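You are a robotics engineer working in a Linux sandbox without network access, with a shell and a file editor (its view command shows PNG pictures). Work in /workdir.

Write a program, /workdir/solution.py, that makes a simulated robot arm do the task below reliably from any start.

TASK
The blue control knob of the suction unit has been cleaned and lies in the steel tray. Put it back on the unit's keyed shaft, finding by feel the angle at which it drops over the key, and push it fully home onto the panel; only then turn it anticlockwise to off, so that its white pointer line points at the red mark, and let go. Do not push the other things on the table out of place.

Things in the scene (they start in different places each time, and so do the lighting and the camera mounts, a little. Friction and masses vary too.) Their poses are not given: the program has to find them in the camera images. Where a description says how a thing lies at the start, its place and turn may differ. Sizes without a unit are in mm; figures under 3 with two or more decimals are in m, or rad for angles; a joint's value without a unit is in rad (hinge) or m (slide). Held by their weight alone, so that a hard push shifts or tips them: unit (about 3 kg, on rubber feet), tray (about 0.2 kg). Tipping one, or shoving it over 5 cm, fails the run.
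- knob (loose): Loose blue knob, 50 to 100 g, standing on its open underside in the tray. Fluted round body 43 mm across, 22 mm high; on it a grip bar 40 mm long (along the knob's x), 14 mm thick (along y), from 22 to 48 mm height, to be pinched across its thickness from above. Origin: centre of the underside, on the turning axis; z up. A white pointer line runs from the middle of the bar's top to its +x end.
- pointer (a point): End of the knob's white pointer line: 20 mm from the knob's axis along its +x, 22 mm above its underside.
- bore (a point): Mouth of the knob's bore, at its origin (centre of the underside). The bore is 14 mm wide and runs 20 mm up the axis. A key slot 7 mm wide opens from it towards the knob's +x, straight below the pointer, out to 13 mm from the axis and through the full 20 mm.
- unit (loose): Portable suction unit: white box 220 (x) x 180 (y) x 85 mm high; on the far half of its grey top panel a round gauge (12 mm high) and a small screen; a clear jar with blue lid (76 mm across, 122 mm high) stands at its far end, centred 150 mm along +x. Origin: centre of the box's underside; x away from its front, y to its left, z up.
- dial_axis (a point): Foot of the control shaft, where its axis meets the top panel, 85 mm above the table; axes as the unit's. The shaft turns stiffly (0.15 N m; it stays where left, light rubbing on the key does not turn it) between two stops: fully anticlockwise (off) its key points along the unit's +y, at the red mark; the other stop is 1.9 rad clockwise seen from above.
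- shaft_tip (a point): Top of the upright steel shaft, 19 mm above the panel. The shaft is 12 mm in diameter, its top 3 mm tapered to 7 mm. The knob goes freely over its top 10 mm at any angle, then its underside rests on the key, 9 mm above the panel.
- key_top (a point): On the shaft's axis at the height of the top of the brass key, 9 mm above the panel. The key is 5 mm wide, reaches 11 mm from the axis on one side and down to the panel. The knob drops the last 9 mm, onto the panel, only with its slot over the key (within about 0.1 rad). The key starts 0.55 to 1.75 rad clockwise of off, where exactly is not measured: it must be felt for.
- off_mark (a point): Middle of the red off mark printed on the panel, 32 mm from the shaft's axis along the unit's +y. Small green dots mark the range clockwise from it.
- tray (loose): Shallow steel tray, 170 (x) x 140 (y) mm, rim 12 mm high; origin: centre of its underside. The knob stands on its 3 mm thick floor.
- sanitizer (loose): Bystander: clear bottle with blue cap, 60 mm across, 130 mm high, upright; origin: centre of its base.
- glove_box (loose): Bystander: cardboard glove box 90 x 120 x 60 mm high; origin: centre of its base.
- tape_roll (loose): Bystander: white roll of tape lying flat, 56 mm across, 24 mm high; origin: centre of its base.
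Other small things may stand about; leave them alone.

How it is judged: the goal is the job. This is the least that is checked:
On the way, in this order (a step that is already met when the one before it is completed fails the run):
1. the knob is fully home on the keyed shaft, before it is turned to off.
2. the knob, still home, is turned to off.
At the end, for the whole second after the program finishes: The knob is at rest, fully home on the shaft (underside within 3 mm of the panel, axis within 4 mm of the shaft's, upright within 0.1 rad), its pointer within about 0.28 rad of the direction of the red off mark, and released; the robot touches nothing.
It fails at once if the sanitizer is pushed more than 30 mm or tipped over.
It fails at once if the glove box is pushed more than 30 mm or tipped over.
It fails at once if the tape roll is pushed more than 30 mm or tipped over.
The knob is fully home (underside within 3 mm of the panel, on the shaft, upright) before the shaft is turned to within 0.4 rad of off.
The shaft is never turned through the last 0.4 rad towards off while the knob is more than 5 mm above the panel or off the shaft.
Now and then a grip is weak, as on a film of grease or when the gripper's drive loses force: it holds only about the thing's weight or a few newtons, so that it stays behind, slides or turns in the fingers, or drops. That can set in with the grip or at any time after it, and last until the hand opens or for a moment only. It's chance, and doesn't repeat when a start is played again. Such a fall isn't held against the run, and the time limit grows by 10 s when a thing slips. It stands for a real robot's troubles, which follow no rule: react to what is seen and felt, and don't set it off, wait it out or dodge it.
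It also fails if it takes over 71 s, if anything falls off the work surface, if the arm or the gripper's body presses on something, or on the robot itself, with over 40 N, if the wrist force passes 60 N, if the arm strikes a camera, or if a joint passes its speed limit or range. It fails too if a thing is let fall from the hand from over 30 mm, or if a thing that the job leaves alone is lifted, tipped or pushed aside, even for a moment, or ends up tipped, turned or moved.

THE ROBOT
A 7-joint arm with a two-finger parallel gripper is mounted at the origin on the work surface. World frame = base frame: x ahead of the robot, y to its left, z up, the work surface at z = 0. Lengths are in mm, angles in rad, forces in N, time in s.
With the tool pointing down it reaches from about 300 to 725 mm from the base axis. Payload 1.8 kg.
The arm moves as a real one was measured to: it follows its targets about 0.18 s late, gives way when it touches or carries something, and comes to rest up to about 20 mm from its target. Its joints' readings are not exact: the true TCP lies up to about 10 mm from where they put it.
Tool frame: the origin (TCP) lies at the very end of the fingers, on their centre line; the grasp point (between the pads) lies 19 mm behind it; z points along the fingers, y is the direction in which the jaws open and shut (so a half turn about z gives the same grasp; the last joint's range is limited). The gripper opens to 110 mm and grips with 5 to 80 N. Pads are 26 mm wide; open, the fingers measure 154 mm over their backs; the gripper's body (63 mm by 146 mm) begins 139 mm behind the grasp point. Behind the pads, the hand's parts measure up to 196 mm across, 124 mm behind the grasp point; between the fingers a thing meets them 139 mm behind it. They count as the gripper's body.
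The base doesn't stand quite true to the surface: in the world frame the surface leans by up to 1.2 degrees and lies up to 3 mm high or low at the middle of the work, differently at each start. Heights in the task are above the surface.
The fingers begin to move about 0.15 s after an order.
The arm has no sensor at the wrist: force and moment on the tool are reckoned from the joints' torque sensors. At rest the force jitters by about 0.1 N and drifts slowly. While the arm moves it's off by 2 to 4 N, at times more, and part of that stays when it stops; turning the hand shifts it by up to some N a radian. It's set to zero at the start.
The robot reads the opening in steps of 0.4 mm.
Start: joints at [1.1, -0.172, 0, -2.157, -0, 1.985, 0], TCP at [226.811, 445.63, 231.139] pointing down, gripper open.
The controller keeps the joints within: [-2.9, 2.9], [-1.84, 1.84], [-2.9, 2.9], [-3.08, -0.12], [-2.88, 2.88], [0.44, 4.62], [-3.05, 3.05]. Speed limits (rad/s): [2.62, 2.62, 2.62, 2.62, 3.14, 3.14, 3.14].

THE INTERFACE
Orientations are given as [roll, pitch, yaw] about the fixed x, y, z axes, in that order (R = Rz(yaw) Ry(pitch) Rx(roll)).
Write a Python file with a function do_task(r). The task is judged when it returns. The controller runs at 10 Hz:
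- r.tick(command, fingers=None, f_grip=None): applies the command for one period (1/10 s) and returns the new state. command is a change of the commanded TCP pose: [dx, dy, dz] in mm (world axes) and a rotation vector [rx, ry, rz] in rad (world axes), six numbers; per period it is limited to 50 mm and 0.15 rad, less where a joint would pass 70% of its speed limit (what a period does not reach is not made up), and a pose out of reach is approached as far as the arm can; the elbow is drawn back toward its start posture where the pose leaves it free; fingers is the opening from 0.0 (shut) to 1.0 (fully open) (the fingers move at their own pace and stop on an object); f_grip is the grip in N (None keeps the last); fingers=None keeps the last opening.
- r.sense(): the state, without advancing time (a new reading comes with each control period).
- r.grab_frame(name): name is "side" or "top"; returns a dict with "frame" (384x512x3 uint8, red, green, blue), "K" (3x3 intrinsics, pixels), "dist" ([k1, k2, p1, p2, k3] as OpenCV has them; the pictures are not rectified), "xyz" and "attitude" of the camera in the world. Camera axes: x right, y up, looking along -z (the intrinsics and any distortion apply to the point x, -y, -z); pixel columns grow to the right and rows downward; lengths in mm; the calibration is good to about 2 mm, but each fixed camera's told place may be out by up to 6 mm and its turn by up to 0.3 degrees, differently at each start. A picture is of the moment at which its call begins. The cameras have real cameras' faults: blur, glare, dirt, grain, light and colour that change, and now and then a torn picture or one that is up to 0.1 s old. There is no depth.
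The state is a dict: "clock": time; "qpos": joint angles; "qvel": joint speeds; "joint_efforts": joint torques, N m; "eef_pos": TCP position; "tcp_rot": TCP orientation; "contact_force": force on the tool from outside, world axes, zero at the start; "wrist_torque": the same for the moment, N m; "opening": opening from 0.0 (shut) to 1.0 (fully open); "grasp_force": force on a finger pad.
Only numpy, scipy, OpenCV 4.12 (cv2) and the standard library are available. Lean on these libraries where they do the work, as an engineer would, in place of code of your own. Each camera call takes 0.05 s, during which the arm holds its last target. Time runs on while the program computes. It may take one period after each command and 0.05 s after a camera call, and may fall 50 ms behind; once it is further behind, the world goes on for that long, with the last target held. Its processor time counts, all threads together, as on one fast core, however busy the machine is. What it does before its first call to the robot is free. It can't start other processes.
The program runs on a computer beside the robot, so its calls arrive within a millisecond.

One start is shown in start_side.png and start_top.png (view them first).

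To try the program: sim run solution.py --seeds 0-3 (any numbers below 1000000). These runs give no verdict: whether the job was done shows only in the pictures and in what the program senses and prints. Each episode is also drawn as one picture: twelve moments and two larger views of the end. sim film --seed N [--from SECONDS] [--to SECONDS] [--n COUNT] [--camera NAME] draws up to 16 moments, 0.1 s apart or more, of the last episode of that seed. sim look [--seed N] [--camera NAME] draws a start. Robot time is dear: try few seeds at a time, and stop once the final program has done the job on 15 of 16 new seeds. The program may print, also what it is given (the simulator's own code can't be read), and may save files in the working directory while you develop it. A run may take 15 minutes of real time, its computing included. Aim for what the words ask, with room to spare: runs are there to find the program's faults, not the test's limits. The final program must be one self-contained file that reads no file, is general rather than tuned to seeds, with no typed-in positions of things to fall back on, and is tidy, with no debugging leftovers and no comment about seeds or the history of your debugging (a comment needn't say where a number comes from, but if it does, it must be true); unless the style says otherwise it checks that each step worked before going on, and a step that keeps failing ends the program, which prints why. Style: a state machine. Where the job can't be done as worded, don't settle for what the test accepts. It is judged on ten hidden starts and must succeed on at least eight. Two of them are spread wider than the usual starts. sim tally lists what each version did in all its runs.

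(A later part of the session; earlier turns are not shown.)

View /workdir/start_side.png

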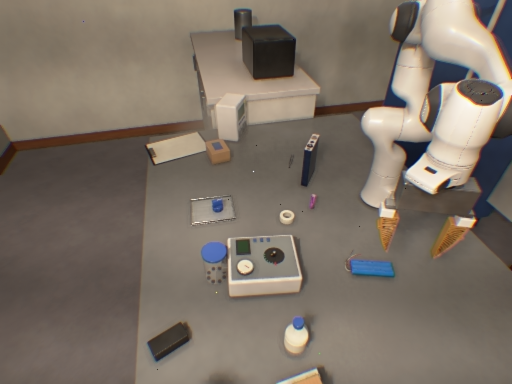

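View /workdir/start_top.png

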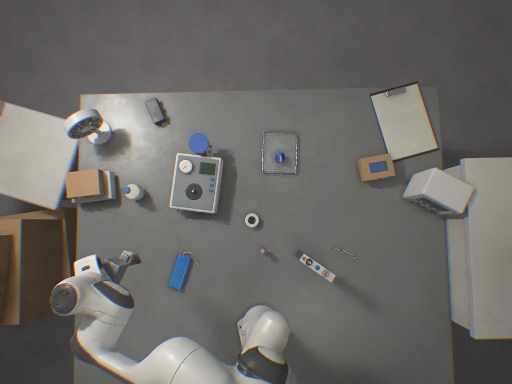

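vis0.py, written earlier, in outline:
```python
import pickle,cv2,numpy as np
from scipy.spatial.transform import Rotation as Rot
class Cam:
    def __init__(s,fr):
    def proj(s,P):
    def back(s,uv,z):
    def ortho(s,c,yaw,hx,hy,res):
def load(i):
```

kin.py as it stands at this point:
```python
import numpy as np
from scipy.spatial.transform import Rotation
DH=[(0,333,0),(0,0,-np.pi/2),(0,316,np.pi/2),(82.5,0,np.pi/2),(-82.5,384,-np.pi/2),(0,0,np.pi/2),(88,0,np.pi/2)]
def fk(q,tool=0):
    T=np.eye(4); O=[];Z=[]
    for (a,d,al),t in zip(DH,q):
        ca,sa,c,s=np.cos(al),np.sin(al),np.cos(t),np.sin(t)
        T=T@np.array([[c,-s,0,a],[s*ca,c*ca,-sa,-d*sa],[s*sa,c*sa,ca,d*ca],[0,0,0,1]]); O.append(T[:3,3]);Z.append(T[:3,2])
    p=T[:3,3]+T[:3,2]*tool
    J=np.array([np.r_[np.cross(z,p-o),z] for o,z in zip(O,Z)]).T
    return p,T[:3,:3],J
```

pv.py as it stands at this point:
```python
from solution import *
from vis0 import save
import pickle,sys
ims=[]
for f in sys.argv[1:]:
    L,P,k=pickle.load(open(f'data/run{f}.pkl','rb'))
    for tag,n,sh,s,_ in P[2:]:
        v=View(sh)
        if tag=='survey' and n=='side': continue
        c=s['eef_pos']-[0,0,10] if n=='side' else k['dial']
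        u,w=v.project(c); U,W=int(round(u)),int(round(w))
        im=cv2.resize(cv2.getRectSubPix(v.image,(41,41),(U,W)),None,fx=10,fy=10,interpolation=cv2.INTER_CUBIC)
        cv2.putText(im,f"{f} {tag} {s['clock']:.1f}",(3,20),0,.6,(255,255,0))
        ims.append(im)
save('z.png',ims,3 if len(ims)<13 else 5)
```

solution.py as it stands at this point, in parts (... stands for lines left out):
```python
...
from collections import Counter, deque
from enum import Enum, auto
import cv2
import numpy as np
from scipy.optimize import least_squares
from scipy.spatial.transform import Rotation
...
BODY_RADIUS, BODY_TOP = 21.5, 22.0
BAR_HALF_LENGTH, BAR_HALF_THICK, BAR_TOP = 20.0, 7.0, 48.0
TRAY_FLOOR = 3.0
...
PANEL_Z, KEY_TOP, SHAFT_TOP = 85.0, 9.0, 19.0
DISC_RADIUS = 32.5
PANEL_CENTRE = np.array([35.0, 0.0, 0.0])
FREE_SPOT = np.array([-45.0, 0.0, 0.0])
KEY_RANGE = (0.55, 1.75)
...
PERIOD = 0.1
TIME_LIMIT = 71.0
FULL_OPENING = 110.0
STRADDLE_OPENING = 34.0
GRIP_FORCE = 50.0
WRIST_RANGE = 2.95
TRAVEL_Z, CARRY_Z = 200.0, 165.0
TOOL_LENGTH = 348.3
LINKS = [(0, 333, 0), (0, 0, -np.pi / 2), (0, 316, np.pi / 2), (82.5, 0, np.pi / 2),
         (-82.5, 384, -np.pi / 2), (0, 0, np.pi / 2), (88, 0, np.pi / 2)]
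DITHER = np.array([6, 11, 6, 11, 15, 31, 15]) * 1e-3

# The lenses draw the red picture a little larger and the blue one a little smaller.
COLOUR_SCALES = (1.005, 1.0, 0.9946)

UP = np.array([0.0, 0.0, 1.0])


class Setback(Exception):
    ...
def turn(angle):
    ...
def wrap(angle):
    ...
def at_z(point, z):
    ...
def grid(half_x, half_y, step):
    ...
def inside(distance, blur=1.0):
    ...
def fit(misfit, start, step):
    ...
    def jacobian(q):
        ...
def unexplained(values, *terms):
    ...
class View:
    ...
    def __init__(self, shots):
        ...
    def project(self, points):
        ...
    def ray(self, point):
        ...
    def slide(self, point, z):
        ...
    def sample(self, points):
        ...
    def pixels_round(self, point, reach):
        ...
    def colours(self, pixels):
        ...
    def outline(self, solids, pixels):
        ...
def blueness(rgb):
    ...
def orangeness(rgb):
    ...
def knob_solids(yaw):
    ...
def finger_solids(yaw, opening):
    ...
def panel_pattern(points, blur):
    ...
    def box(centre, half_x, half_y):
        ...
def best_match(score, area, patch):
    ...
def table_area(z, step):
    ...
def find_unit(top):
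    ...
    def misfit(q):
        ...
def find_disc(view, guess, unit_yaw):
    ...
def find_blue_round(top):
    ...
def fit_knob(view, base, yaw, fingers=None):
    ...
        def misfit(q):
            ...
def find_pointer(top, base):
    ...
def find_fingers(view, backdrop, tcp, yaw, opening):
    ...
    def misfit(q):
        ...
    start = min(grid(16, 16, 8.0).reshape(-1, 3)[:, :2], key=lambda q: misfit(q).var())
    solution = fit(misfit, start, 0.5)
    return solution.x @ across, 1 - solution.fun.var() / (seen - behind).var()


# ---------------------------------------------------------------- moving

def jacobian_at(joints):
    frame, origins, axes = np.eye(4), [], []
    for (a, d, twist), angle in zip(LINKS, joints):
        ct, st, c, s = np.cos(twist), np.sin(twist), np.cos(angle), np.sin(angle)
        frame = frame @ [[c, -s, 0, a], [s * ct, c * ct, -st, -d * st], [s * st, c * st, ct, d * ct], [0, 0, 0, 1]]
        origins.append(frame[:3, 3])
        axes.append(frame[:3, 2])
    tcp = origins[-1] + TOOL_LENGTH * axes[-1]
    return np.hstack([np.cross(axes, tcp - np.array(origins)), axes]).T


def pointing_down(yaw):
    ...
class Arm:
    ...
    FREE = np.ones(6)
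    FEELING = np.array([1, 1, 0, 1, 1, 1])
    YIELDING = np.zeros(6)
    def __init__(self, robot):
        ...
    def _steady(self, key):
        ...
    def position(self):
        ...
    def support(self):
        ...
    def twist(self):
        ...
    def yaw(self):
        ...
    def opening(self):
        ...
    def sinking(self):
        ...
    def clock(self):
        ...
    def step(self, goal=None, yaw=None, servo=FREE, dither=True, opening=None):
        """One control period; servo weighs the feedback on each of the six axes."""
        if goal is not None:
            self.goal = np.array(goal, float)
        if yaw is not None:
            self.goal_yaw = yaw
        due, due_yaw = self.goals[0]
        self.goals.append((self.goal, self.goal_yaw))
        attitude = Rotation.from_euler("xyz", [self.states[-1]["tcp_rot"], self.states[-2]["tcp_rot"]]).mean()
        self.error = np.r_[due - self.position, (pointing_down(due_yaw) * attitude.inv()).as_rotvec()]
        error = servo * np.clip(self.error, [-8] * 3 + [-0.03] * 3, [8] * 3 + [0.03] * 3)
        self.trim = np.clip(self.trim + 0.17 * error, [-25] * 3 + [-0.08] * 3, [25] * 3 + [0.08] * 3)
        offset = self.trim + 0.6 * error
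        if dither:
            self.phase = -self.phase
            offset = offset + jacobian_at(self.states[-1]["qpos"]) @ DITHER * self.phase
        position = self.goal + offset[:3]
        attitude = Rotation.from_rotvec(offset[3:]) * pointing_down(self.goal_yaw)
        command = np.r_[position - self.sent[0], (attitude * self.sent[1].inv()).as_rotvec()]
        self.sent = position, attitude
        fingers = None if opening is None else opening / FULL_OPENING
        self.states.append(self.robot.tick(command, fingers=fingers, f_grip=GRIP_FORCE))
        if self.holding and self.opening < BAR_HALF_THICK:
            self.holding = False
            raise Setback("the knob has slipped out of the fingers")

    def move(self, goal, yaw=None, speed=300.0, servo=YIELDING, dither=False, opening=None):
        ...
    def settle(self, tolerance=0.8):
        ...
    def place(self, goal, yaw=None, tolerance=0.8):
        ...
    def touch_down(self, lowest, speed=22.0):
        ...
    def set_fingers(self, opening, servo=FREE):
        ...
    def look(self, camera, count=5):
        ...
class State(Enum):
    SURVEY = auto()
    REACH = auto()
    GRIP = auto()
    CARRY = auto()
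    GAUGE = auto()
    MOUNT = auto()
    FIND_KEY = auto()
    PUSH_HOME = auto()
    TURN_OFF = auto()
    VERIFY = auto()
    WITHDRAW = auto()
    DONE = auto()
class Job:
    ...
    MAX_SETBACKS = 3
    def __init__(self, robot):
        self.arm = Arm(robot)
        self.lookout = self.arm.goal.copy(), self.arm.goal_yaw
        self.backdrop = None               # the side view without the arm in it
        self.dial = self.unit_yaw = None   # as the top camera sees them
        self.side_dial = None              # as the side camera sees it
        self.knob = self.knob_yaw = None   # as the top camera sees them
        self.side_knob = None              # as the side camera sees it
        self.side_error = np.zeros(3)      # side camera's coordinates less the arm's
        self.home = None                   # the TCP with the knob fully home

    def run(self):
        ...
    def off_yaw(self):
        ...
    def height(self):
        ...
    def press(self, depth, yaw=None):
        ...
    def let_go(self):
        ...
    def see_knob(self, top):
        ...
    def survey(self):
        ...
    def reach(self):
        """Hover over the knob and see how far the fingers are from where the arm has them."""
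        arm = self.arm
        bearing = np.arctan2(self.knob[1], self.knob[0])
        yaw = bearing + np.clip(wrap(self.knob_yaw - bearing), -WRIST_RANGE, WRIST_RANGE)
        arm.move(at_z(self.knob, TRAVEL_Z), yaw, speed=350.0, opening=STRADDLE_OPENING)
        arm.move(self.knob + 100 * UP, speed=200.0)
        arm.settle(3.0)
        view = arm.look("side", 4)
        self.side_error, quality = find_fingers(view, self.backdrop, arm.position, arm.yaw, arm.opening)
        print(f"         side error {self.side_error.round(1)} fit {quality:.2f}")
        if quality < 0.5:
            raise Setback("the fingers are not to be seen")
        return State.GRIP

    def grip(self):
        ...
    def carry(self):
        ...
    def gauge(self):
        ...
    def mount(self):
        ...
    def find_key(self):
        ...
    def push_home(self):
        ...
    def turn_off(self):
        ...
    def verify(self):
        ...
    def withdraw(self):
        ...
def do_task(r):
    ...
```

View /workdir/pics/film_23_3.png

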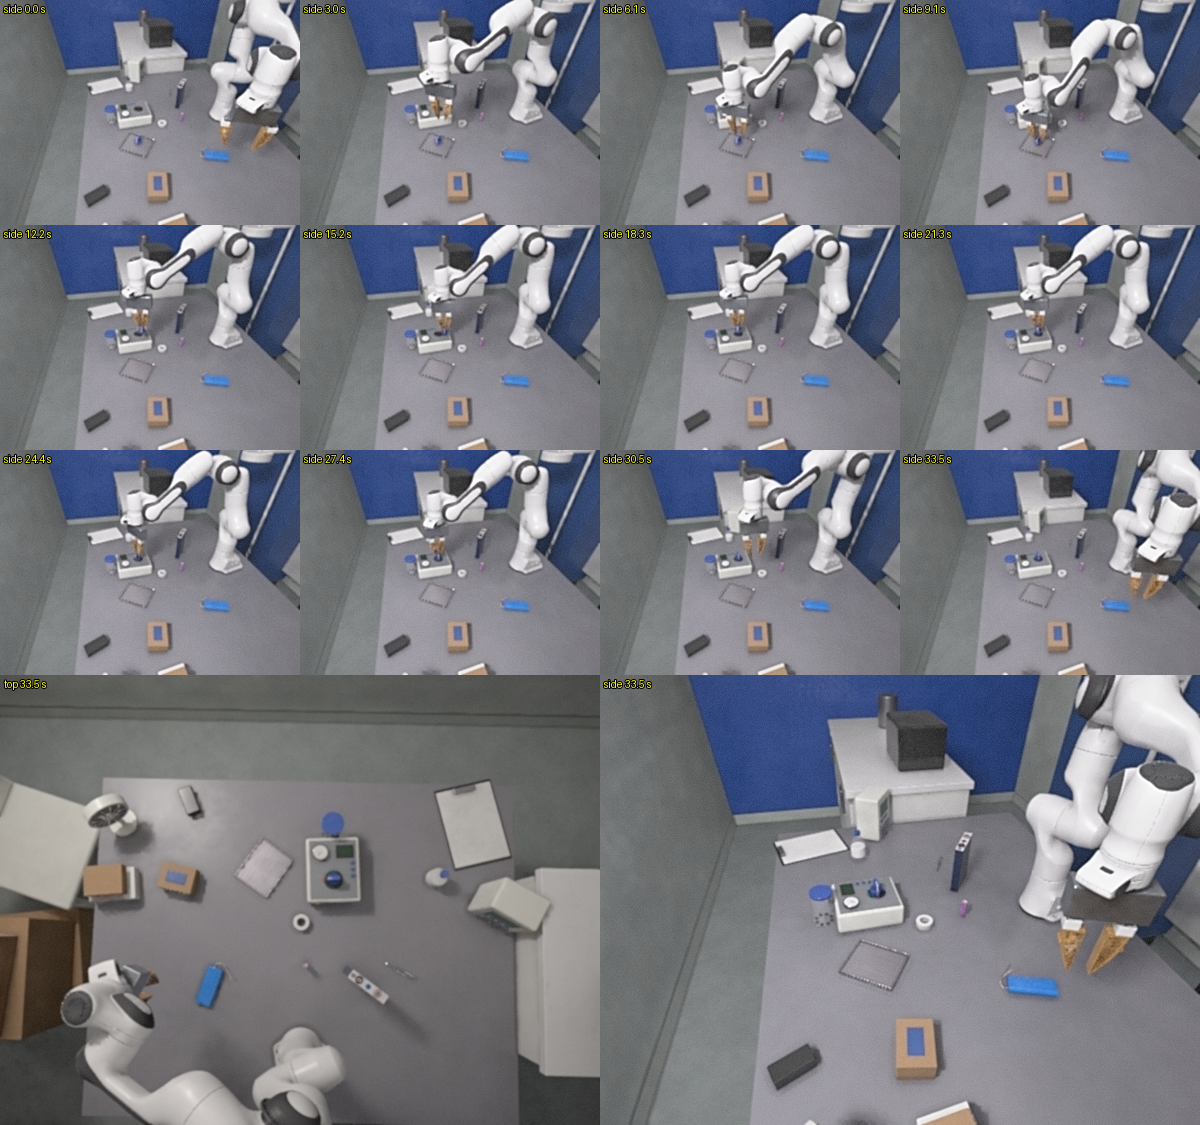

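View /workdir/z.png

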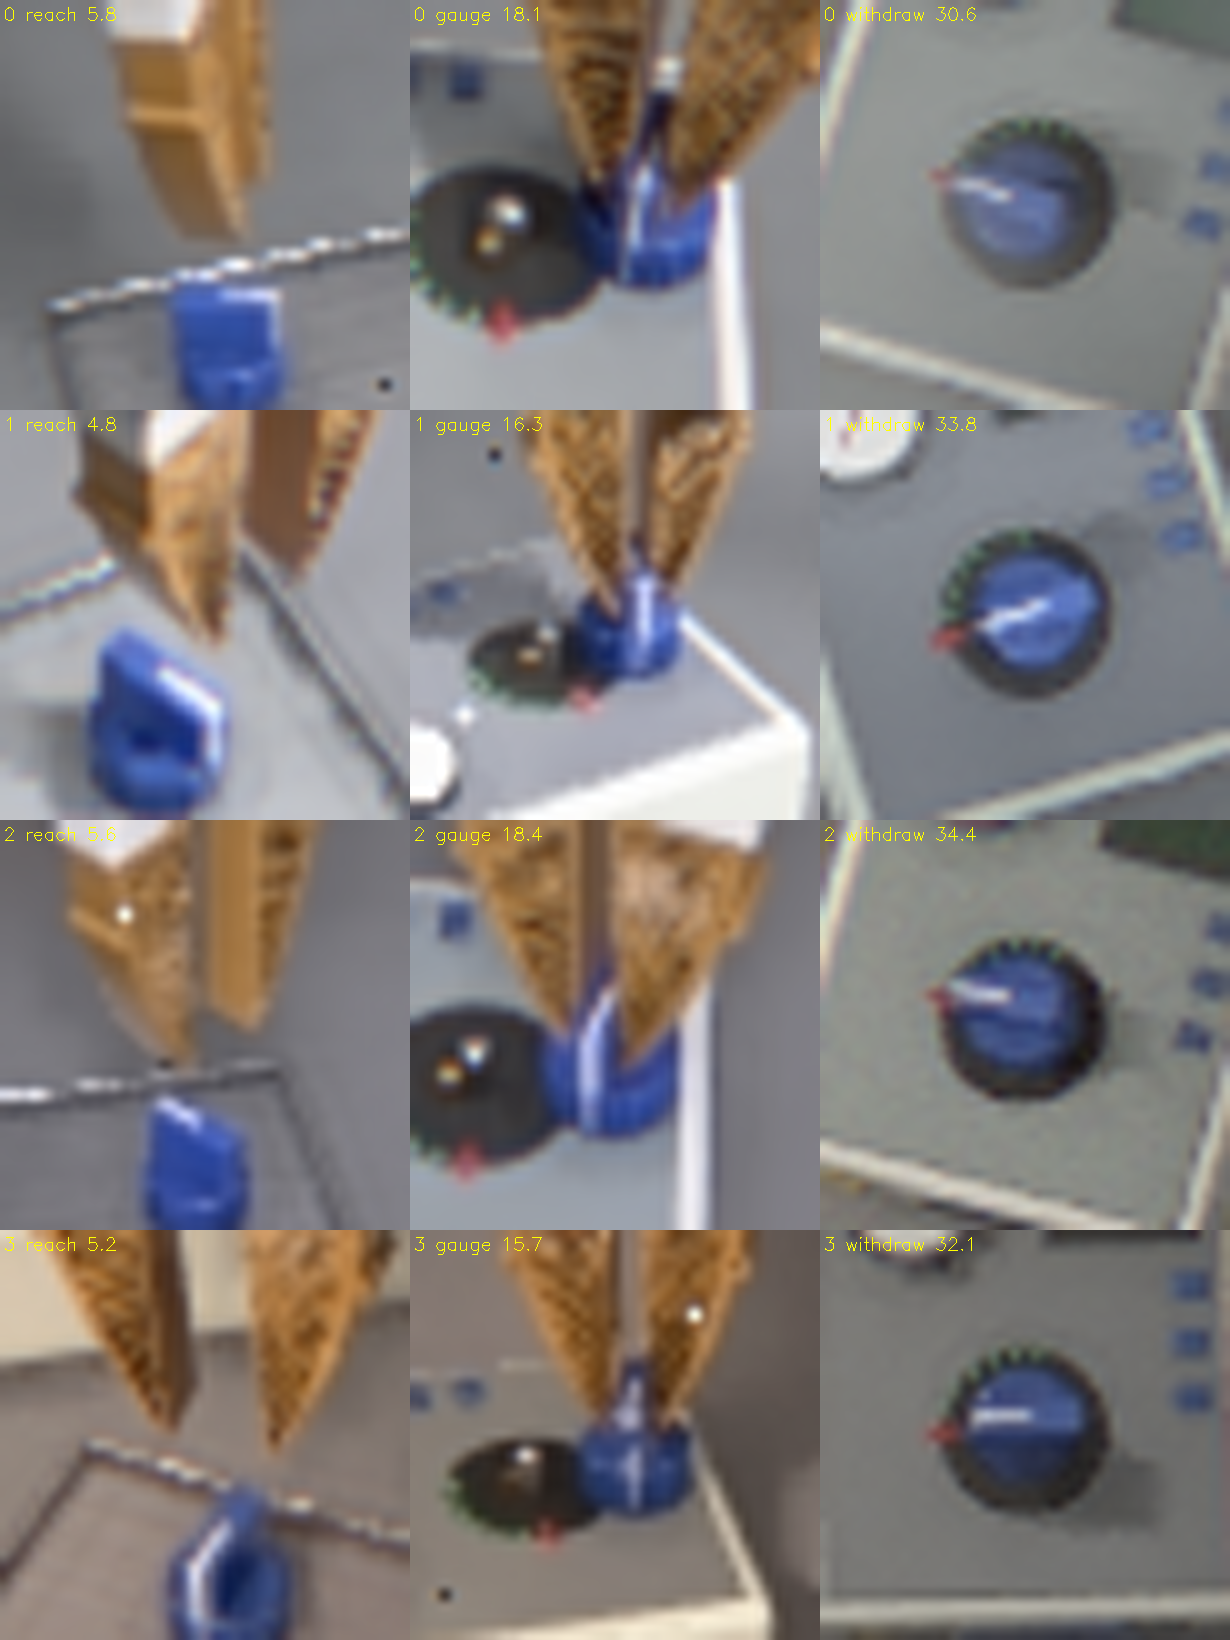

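```bash
cd /workdir; cat > an.py <<'E'
from solution import *
import pickle,sys
np.set_printoptions(precision=1,suppress=True,linewidth=200)
def truth(L):
    S=[s for s in L if s['tag'] in('find_key','turn_off')][4:]
    A=[];b=[]
    for s in S:
        R=Rotation.from_euler('xyz',s['tcp_rot']).as_matrix(); p=s['eef_pos']+R[:,2]*14
        c,n=np.cos(s['tcp_rot'][2]),np.sin(s['tcp_rot'][2])
        A+=[[1,0,-c,n],[0,1,-n,-c]]; b+=list(p[:2])
    A=np.array(A+[[0,0,0,5]]);b=np.array(b+[0]); x=np.linalg.lstsq(A,b)[0]
    return x,np.std(A@x-b)
if __name__=='__main__':
  for f in sys.argv[1:]:
    L,P,k=pickle.load(open(f'data/run{f}.pkl','rb'))
    x,sd=truth(L); g=[p for p in P if p[0]=='gauge'][-1][3]; y=g['tcp_rot'][2]
    print(f,'e',x[2:],'sd %.1f'%sd,'home err',k['home'][:2]-(x[:2]-turn(y)[:2,:2]@x[2:]),'pick yaw %.2f'%[s for s in L if s['tag']=='grip'][-1]['tcp_rot'][2])
    for tag in('grip','mount'):
        q=np.array([s['qpos'] for s in L if s['tag']==tag])[8:]; d=np.diff(q,3,axis=0)/8
        print('    osc',tag,np.median(abs(d),0)*1e4)
E
python3 an.py 0 1 2 3
cat > ov.py <<'E'
from solution import *
from vis0 import save
import pickle,sys
def draw(v,c,solids,txt,n=18,z=11):
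    u,w=v.project(c).round().astype(int); N=2*n*z
    im=cv2.resize(v.image[w-n:w+n,u-n:u+n],None,fx=z,fy=z,interpolation=cv2.INTER_NEAREST)
    U,W=np.meshgrid((np.arange(N)+.5)/z-.5+u-n,(np.arange(N)+.5)/z-.5+w-n)
    d=v.outline(solids,np.c_[U.ravel(),W.ravel()]).reshape(N,N); im[abs(d)<.05]=(0,255,0)
    cv2.putText(im,txt,(3,20),0,.6,(255,255,0)); return im
if __name__=='__main__':
  ims=[]
  for f in sys.argv[1:]:
    L,P,k=pickle.load(open(f'data/run{f}.pkl','rb'))
    bg=View(P[1][2]); ims.append(draw(bg,k['side_knob']+20*UP,[s+k['side_knob'] for s in knob_solids(k['knob_yaw'])],f))
    p=[p for p in P if p[0]=='reach'][-1]; v=View(p[2]); s=p[3]
    ims.append(draw(v,s['eef_pos']+20*UP,[x+s['eef_pos']+k['side_error'] for x in finger_solids(s['tcp_rot'][2],s['opening']*110)],f))
    p=[p for p in P if p[0]=='gauge'][-1]; v=View(p[2]); s=p[3]; base=at_z(s['eef_pos']+k['side_dial']-k['home'],85)
    ims.append(draw(v,base+20*UP,[x+base for x in knob_solids(s['tcp_rot'][2])],f))
    a=np.linspace(0,6.2,40); ims.append(draw(bg,k['side_dial'],[k['side_dial']+32.5*np.c_[np.cos(a),np.sin(a),0*a]],f))
  save('z.png',ims,4)
E
python3 ov.py 0 1 2 3
```

View /workdir/z.png

```text
0 e [1.7 0. ] sd 0.6 home err [-0.8  2. ] pick yaw 2.78
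    osc grip [1.3 0.2 0.9 0.8 4.2 7.3 3.1]
    osc mount [0.2 0.8 0.5 1.1 1.2 9.6 0.3]
1 e [-1.6  0.4] sd 0.8 home err [-2.  -1.6] pick yaw 2.05
    osc grip [2.7 0.7 1.2 1.4 3.3 9.5 2.5]
    osc mount [ 1.7  0.8  0.8  1.4  0.5 10.4  0.6]
2 e [0.7 0.4] sd 0.6 home err [-2.7  1.4] pick yaw -0.98
    osc grip [1.7 0.5 1.7 1.4 1.7 7.4 1.6]
    osc mount [0.6 0.6 0.8 1.1 2.1 9.2 0.2]
3 e [7.8 0.4] sd 0.9 home err [-3.6 -1.3] pick yaw 1.00
    osc grip [3.2 0.7 1.2 1.5 4.5 8.1 4.4]
    osc mount [ 1.2  0.5  0.4  1.8  0.5 10.1  0. ]
```

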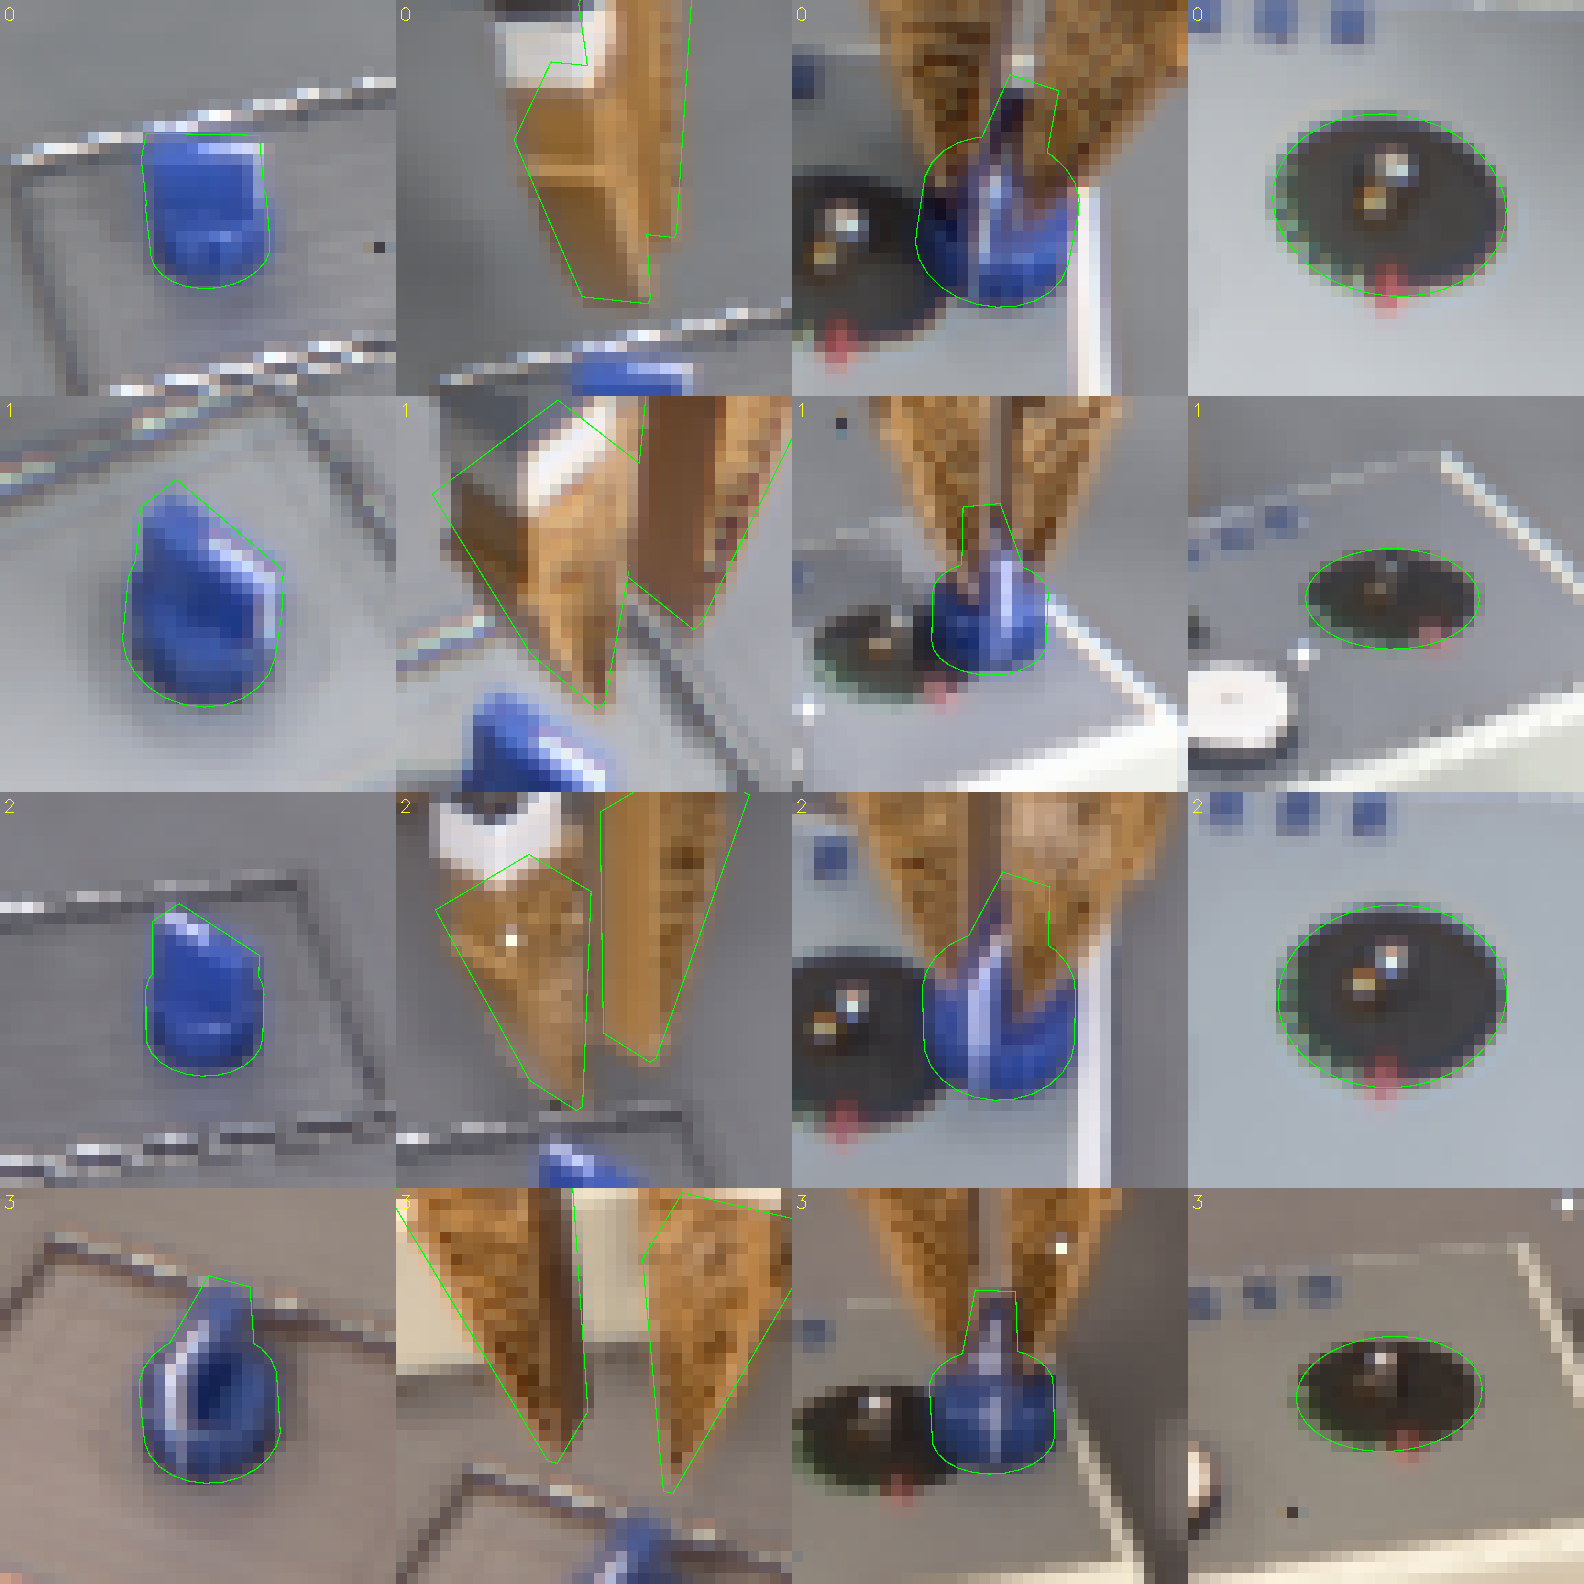

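```bash
cd /workdir; cat > e3b.py <<'E'

def do_task(r):
    global DITHER
    np.set_printoptions(precision=1,suppress=True,linewidth=200)
    a=Arm(r); c=np.array([580,-100,200.]); a.move(c,1.2); 
    for i in range(20): a.step(servo=a.YIELDING)
    for D in ([6,11,6,11,15,31,15],[8,18,8,16,18,40,20],[10,24,10,21,22,48,25],[13,32,13,28,28,60,30]):
        DITHER=np.array(D)*1e-3; print(D)
        for ax in (2,0,1):
            rec=[];Q=[];F=[];X=[]
            for u in np.r_[np.arange(0,9,1.5),np.arange(9,-9,-1.),np.arange(-9,9,1.),np.arange(9,-.1,-3)]:
                a.step(c+np.eye(3)[ax]*u,servo=a.YIELDING); rec.append(a.position-a.goal); Q.append(a.states[-1]['qpos']);F.append(a.support); X.append(a.states[-1]['eef_pos'])
            rec=np.array(rec); Q=np.array(Q)
            print('  ax',ax,'half loop',(rec[19:24].mean(0)-rec[37:42].mean(0))/2,'osc',np.median(abs(np.diff(Q,3,axis=0)/8),0)*1e3,'ripple',np.median(abs(np.diff(X,3,axis=0)/8),0),'Fsd %.2f'%np.std(F))
E
cat solution.py e3b.py > e3.py; sim run e3.py --seeds 3
```

```text
seed 3: ran (61.0 s)
  peaks (forces smoothed over 0.04 s; joint_speed as a share of its limit): {'wrist_N': 2.26, 'joint_speed': 0.24}
  printed:
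    [6, 11, 6, 11, 15, 31, 15]
      ax 2 half loop [-0.5  0.2  5.9] osc [0.3 0.1 0.  0.1 0.2 0.8 0.2] ripple [0.3 0.2 0. ] Fsd 0.69
      ax 0 half loop [ 6.5 -0.6 -0.7] osc [0.2 0.1 0.1 0.1 0.1 0.9 0.1] ripple [0.3 0.2 0.1] Fsd 0.46
      ax 1 half loop [-0.3  3.9  0. ] osc [0.1 0.  0.1 0.  0.1 1.1 0.1] ripple [0.4 0.1 0.1] Fsd 0.46
    [8, 18, 8, 16, 18, 40, 20]
      ax 2 half loop [ 0.1 -0.   5.2] osc [0.  0.2 0.1 0.1 0.4 1.7 0. ] ripple [0.6 0.  0.1] Fsd 0.40
      ax 0 half loop [ 6.4 -0.6 -0.5] osc [0.  0.1 0.1 0.1 0.4 1.8 0. ] ripple [0.7 0.  0.1] Fsd 0.37
      ax 1 half loop [-0.3  3.3  0. ] osc [0.1 0.1 0.1 0.  0.4 2.  0.1] ripple [0.7 0.  0.1] Fsd 0.42
    [10, 24, 10, 21, 22, 48, 25]
      ax 2 half loop [ 0.4 -0.1  5.9] osc [0.  0.2 0.  0.1 0.9 2.7 0. ] ripple [0.9 0.1 0.1] Fsd 0.38
      ax 0 half loop [6.1 0.9 0.1] osc [0.  0.1 0.  0.1 0.9 2.8 0. ] ripple [1.  0.1 0.1] Fsd 0.41
      ax 1 half loop [-0.2  4.3  0.2] osc [0.1 0.1 0.1 0.1 0.9 2.8 0. ] ripple [1.  0.1 0.1] Fsd 0.44
    [13, 32, 13, 28, 28, 60, 30]
      ax 2 half loop [-0.  -0.   5.9] osc [0.  0.1 0.  0.4 1.6 4.2 0. ] ripple [1.3 0.2 0.1] Fsd 0.40
      ax 0 half loop [6.2 0.6 0. ] osc [0.  0.1 0.  0.2 1.6 3.9 0. ] ripple [1.3 0.2 0.2] Fsd 0.49
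      ax 1 half loop [-0.3  4.9  0.1] osc [0.1 0.1 0.1 0.2 1.6 3.9 0. ] ripple [1.3 0.2 0.2] Fsd 0.49
seed 3 drawn, picture: /workdir/pics/film_24_3.png
1 run
```

```bash
cd /workdir; cat > id2.py <<'E'
from kin import *
import pickle
np.set_printoptions(precision=2,suppress=True,linewidth=200)
A=[];b=[];recs=[]
for f in ['692','500']:
    L,P,k=pickle.load(open(f'data/e1_{f}.pkl','rb'))
    rows=[]
    for s in L:
        q=s['qpos']; p,R,J=fk(q,348.3); Jf=fk(q,107)[2]; J[:3]/=1000; Jf[:3]/=1000
        Rd=Rotation.from_euler('z',s['cyaw'])*Rotation.from_euler('x',np.pi)
        e=np.r_[(s['cmd']+[-.03,-.07,1.12]-p)/1000,(Rd*Rotation.from_matrix(R).inv()).as_rotvec()]
        dq=np.linalg.pinv(J)@e; ef=Jf@dq
        rows.append(np.c_[Jf[:3].T@ef[:3],Jf[3:].T@ef[3:],np.diag(dq)])
    for i in range(3,len(L)):
        if L[i]['tag'].startswith('ramp') and L[i-3]['tag'].startswith('ramp') and abs(L[i]['qpos']-L[i-3]['qpos'])[[1,3,5]].max()<3e-4:
            A.append(rows[i]-rows[i-3]); b.append(L[i]['joint_efforts']-L[i-3]['joint_efforts'])
    recs.append((L,rows))
A=np.concatenate(A);b=np.concatenate(b); x=np.linalg.lstsq(A,b)[0]; print(len(b)/7,x,np.std(b),np.std(A@x-b))
for x in (x,np.r_[400,15,40,30,50,25,35,25,10]):
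  print(x,np.std(A@x-b))
  for L,rows in recs:
    T=np.array([r@x for r in rows]); Q=np.array([s['qpos'] for s in L]); V=np.gradient(Q,axis=0)
    ok=np.array([s['tag'].startswith('ramp') for s in L])
    for j in range(7):
        up=T[ok&(V[:,j]>5e-4)&(V[:,j]<3e-3),j];dn=T[ok&(V[:,j]<-5e-4)&(V[:,j]>-3e-3),j]
        if len(up) and len(dn): print(j+1,'%.2f±%.2f'%((np.median(up)+np.median(dn))/2,(np.median(up)-np.median(dn))/2),end='  ')
    print()
E
python3 id2.py
```

```text
138.0 [364.13  -7.86  24.96  38.62   9.48  24.79  -2.29  23.19  23.83] 0.3389700293478922 0.18669874577759255
[364.13  -7.86  24.96  38.62   9.48  24.79  -2.29  23.19  23.83] 0.18669874577759255
1 0.85±0.51  2 -2.02±1.80  4 0.68±1.33  
1 -0.01±0.68  2 -1.53±1.65  4 0.50±1.16  
[400  15  40  30  50  25  35  25  10] 0.19182875947351694
1 0.88±0.82  2 -2.38±1.82  4 1.15±1.43  
1 0.26±0.75  2 -1.79±1.63  4 0.95±1.22
```

```bash
cd /workdir; python3 - <<'E'
s=open('solution.py').read()
s=s.replace('''TOOL_LENGTH = 348.3
''','''FLANGE_LENGTH, TOOL_LENGTH = 107.0, 348.3
''')
s=s.replace('''DITHER = np.array([6, 11, 6, 11, 15, 31, 15]) * 1e-3
''','''JOINT_STIFFNESS = np.diag([40.0, 30, 50, 25, 35, 25, 10])         # N m/rad
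FLANGE_STIFFNESS = np.diag([400e-6] * 3 + [15.0] * 3)             # N m/mm^2 and N m/rad
DITHER_TORQUES = np.array([0.8, 1.75, 0.8, -1.3, 0.5, -0.6, 0.4])  # N m, about the joints' friction
''')
s=s.replace('''def jacobian_at(joints):
''','''def dither_at(joints):
    """The change of the commanded pose that loads the joints with the dither torques."""
''')
s=s.replace('''    tcp = origins[-1] + TOOL_LENGTH * axes[-1]
    return np.hstack([np.cross(axes, tcp - np.array(origins)), axes]).T
''','''    flange, tool = [np.hstack([np.cross(axes, origins[-1] + length * axes[-1] - origins), axes]).T
                    for length in (FLANGE_LENGTH, TOOL_LENGTH)]
    stiffness = JOINT_STIFFNESS + flange.T @ FLANGE_STIFFNESS @ flange
    return tool @ np.linalg.solve(stiffness, DITHER_TORQUES)
''')
s=s.replace('jacobian_at(self.states[-1]["qpos"]) @ DITHER * self.phase','self.phase * dither_at(self.states[-1]["qpos"])')
open('solution.py','w').write(s)
s=open('e3b.py').read()
s=s.replace('global DITHER','global DITHER_TORQUES').replace('([6,11,6,11,15,31,15],[8,18,8,16,18,40,20],[10,24,10,21,22,48,25],[13,32,13,28,28,60,30])','[DITHER_TORQUES*f for f in (1,1.3,1.7)]').replace('DITHER=np.array(D)*1e-3; print(D)','DITHER_TORQUES=D; print(D,dither_at(a.states[-1]["qpos"])*[1,1,1,1e3,1e3,1e3])')
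open('e3b.py','w').write(s)
E
cat solution.py e3b.py > e3.py; sim run e3.py --seeds 3
```

```text
seed 3: ran (47.2 s)
  peaks (forces smoothed over 0.04 s; joint_speed as a share of its limit): {'wrist_N': 1.99, 'joint_speed': 0.24}
  printed:
    [ 0.8  1.8  0.8 -1.3  0.5 -0.6  0.4] [ -2.8   5.5  -5.6   7.5  14.2 -15. ]
      ax 2 half loop [-0.3  0.1  5.9] osc [0.1 0.  0.  0.1 0.2 0.  0.2] ripple [0. 0. 0.] Fsd 0.83
      ax 0 half loop [ 7.1 -0.8 -0.5] osc [0.1 0.  0.  0.  0.1 0.  0.1] ripple [0.  0.1 0. ] Fsd 0.60
      ax 1 half loop [-0.2  4.9  0. ] osc [0.1 0.1 0.  0.  0.  0.  0.2] ripple [0.  0.  0.1] Fsd 0.39
    [ 1.   2.3  1.  -1.7  0.7 -0.8  0.5] [ -3.8   7.7  -7.1  11.3  18.5 -19.1]
      ax 2 half loop [-1.1  0.4  5.3] osc [0.  0.  0.  0.1 0.  0.1 0.1] ripple [0.1 0.1 0.1] Fsd 0.47
      ax 0 half loop [ 7.1  0.  -0.5] osc [0.  0.1 0.  0.1 0.  0.  0.1] ripple [0.  0.  0.1] Fsd 0.42
      ax 1 half loop [-0.3  5.2 -0. ] osc [0.1 0.1 0.  0.1 0.  0.  0.3] ripple [0.1 0.1 0.1] Fsd 0.51
    [ 1.4  3.   1.4 -2.2  0.8 -1.   0.7] [ -5.   10.   -9.3  14.7  24.2 -25.1]
      ax 2 half loop [-1.6  0.3  4.8] osc [0.1 0.  0.1 0.1 0.  0.2 0.6] ripple [0.1 0.1 0.1] Fsd 0.39
      ax 0 half loop [ 6.8 -0.3 -0.5] osc [0.1 0.1 0.1 0.1 0.  0.  0.7] ripple [0.  0.1 0.1] Fsd 0.42
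      ax 1 half loop [-0.3  4.6 -0.1] osc [0.1 0.1 0.  0.1 0.  0.  0.7] ripple [0.1 0.1 0.1] Fsd 0.44
seed 3 drawn, picture: /workdir/pics/film_25_3.png
1 run
```

```bash
cd /workdir; cat > id3.py <<'E'
from kin import *
import pickle
np.set_printoptions(precision=2,suppress=True,linewidth=200)
L,P,k=pickle.load(open('data/e2_500.pkl','rb'))
for tag,amp in(('a0.7',.7),('a1.0',1),('a1.3',1.3)):
    idx=[i for i,s in enumerate(L) if s['tag']==tag][22:-16]; idx=np.array(idx)
    T=np.array([s['joint_efforts'] for s in L]); V=np.array([s['qvel'] for s in L])
    alt=lambda T:np.mean(((2*T[idx]-T[idx-1]-T[idx+1])/4)*((-1.)**idx)[:,None],0)
    Jf=fk(L[idx[0]]['qpos'],107)[2]; K=np.diag([40.0,30,50,25,35,25,10])+Jf.T@np.diag([400e-6]*3+[15]*3)@Jf
    print(tag,alt(T),'pred',K@np.array([5,9,5,9,13,28,15])*1e-3*amp,'v',alt(V)*1000)
L,P,k=pickle.load(open('data/e1_692.pkl','rb'))
for s in L:
    if s['tag'] in('ramp2',): print(round(s['clock'],1),s['cmd']-s['eef_pos'],s['joint_efforts'][[1,3,5]],s['qvel'][[1,3,5]]*1000)
E
python3 id3.py
```

```text
a0.7 [ 0.26 -0.06  0.27  0.41  0.02  0.43  0.04] pred [ 0.62 -0.37  0.68  1.24  0.49  1.04  0.25] v [ 6.96 -1.08  6.87  8.72 32.98  9.19 14.44]
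a1.0 [ 0.33 -0.14  0.34  0.69  0.33  0.58  0.19] pred [ 0.89 -0.49  0.93  1.73  0.73  1.46  0.35] v [ 8.65 -2.03 11.89  7.42  8.27 26.95  3.63]
a1.3 [ 0.37 -0.01  0.35  0.66  0.47  0.51  0.24] pred [ 1.16 -0.63  1.19  2.25  0.96  1.89  0.46] v [ 4.19 -1.86 11.58  7.89 -4.12 83.27  6.59]
19.4 [ 7.94 -0.05  4.04] [-53.21  28.48   4.86] [ 1.11  1.59 -0.88]
19.5 [ 7.82 -0.75  5.05] [-53.03  28.3    4.76] [0.57 1.62 1.19]
19.6 [ 7.77 -1.    6.04] [-53.08  28.23   4.64] [-0.34  0.49  0.39]
19.7 [ 7.77 -1.    7.05] [-53.31  28.38   4.62] [1.07 0.58 1.47]
19.8 [ 7.71 -0.99  7.99] [-53.65  28.55   4.6 ] [0.45 5.56 0.13]
19.9 [ 7.37 -0.93  8.66] [-53.64  28.5    4.53] [-1.07 11.82  0.42]
20.0 [ 6.77 -0.83  9.08] [-53.75  28.52   4.5 ] [-0.29 15.04  1.44]
20.1 [ 6.06 -0.7   9.39] [-53.83  28.61   4.53] [ 0.02 15.19 -0.19]
20.2 [ 5.36 -0.57  9.7 ] [-54.24  28.87   4.55] [ 0.98 14.98 -0.47]
20.3 [ 4.67 -0.44 10.03] [-54.36  28.82   4.41] [ 1.99 14.56  0.89]
20.4 [ 4.01 -0.33 10.38] [-54.59  28.78   4.21] [ 1.2  13.63  1.44]
20.5 [ 3.35 -0.21 10.74] [-54.7   28.67   4.05] [ 0.64 14.32  1.82]
20.6 [ 2.69 -0.09 11.09] [-54.91  28.75   4.  ] [-0.4  14.58 -0.41]
20.7 [2.04 0.03 9.44] [-54.8   28.61   3.92] [-1.77 13.29  0.6 ]
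20.8 [1.69 0.09 8.1 ] [-54.34  28.53   4.1 ] [-0.65 -0.22  1.14]
20.9 [1.69 0.09 7.1 ] [-54.2   28.45   4.15] [-0.16  0.53  1.41]
21.0 [1.69 0.09 6.1 ] [-53.76  28.16   4.13] [-0.28 -0.07 -0.24]
21.1 [1.69 0.09 5.1 ] [-53.52  28.     4.18] [ 1.69  0.22 -1.14]
21.2 [1.69 0.09 4.1 ] [-53.09  27.7    4.17] [ 0.56 -0.73 -1.42]
21.3 [1.69 0.09 3.1 ] [-52.8   27.57   4.22] [ 0.49 -0.89  0.79]
21.4 [1.69 0.09 2.1 ] [-52.46  27.3    4.2 ] [ 0.34  1.03 -0.22]
21.5 [1.69 0.09 1.1 ] [-52.22  27.18   4.23] [-0.53 -0.59 -0.26]
21.6 [1.72 0.09 0.19] [-52.08  27.02   4.27] [2.34 0.71 0.07]
21.7 [ 1.86  0.06 -0.41] [-52.09  27.01   4.34] [8.54 0.88 0.34]
21.8 [ 2.14  0.01 -0.62] [-51.8  26.7   4.3] [12.38  0.73  0.49]
21.9 [ 2.5  -0.05 -0.6 ] [-51.44  26.39   4.35] [14.82 -0.69 -0.72]
22.0 [ 2.88 -0.12 -0.53] [-51.82  26.72   4.58] [15.17  0.85  0.26]
22.1 [ 3.25 -0.19 -0.5 ] [-51.93  26.69   4.61] [14.01 -0.29 -0.25]
22.2 [ 3.58 -0.25 -0.56] [-52.18  26.82   4.69] [12.91  0.56 -0.2 ]
22.3 [ 3.9  -0.31 -0.67] [-52.16  26.77   4.75] [11.99  0.05 -0.3 ]
22.4 [ 4.22 -0.36 -0.79] [-51.93  26.55   4.76] [11.67 -0.98 -1.47]
22.5 [ 4.54 -0.42 -0.91] [-51.89  26.43   4.76] [12.51 -0.68 -0.24]
22.6 [ 4.87 -0.48 -1.01] [-52.21  26.67   4.88] [13.85 -0.77  0.78]
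22.7 [ 5.2  -0.54 -1.1 ] [-52.51  26.73   4.91] [13.83  0.17  0.07]
22.8 [ 5.53 -0.6  -1.19] [-52.12  26.44   4.94] [14.09  0.33  0.54]
22.9 [ 5.87 -0.66 -1.27] [-52.11  26.44   5.03] [13.67 -0.19  0.43]
23.0 [ 6.16 -0.71 -1.36] [-51.78  26.17   5.03] [13.37 -0.48  5.76]
23.1 [ 6.17 -0.7   0.53] [-51.86  26.16   5.01] [14.82  0.13 11.63]
23.2 [ 6.21 -0.71  2.14] [-52.48  26.72   5.19] [ 3.19  1.22 -1.32]
23.3 [ 6.21 -0.71  3.18] [-52.74  26.85   5.15] [ 0.29  0.53 -2.05]
23.4 [ 6.21 -0.71  4.18] [-53.04  27.08   5.15] [ 0.27 -2.16 -1.74]
23.5 [ 6.21 -0.71  5.18] [-53.3   27.24   5.11] [ 0.25 -0.46  0.03]
23.6 [ 6.21 -0.71  6.18] [-53.74  27.54   5.11] [-1.28 -0.28  0.74]
23.7 [ 6.21 -0.71  7.18] [-54.    27.71   5.1 ] [ 0.29  0.32 -0.7 ]
23.8 [ 6.21 -0.71  8.18] [-54.37  27.96   5.07] [ 0.52 -0.13  1.52]
23.9 [ 6.2  -0.71  9.18] [-54.76  28.2    5.07] [-1.39 -0.98  1.41]
24.0 [ 6.2  -0.71 10.17] [-55.12  28.44   5.04] [-1.23 -2.21  0.6 ]
24.1 [ 6.13 -0.7  10.98] [-55.28  28.51   4.98] [-4.72 -0.04 -0.59]
24.2 [ 5.91 -0.66 11.39] [-55.03  28.24   4.73] [-11.16   0.32   0.42]
```

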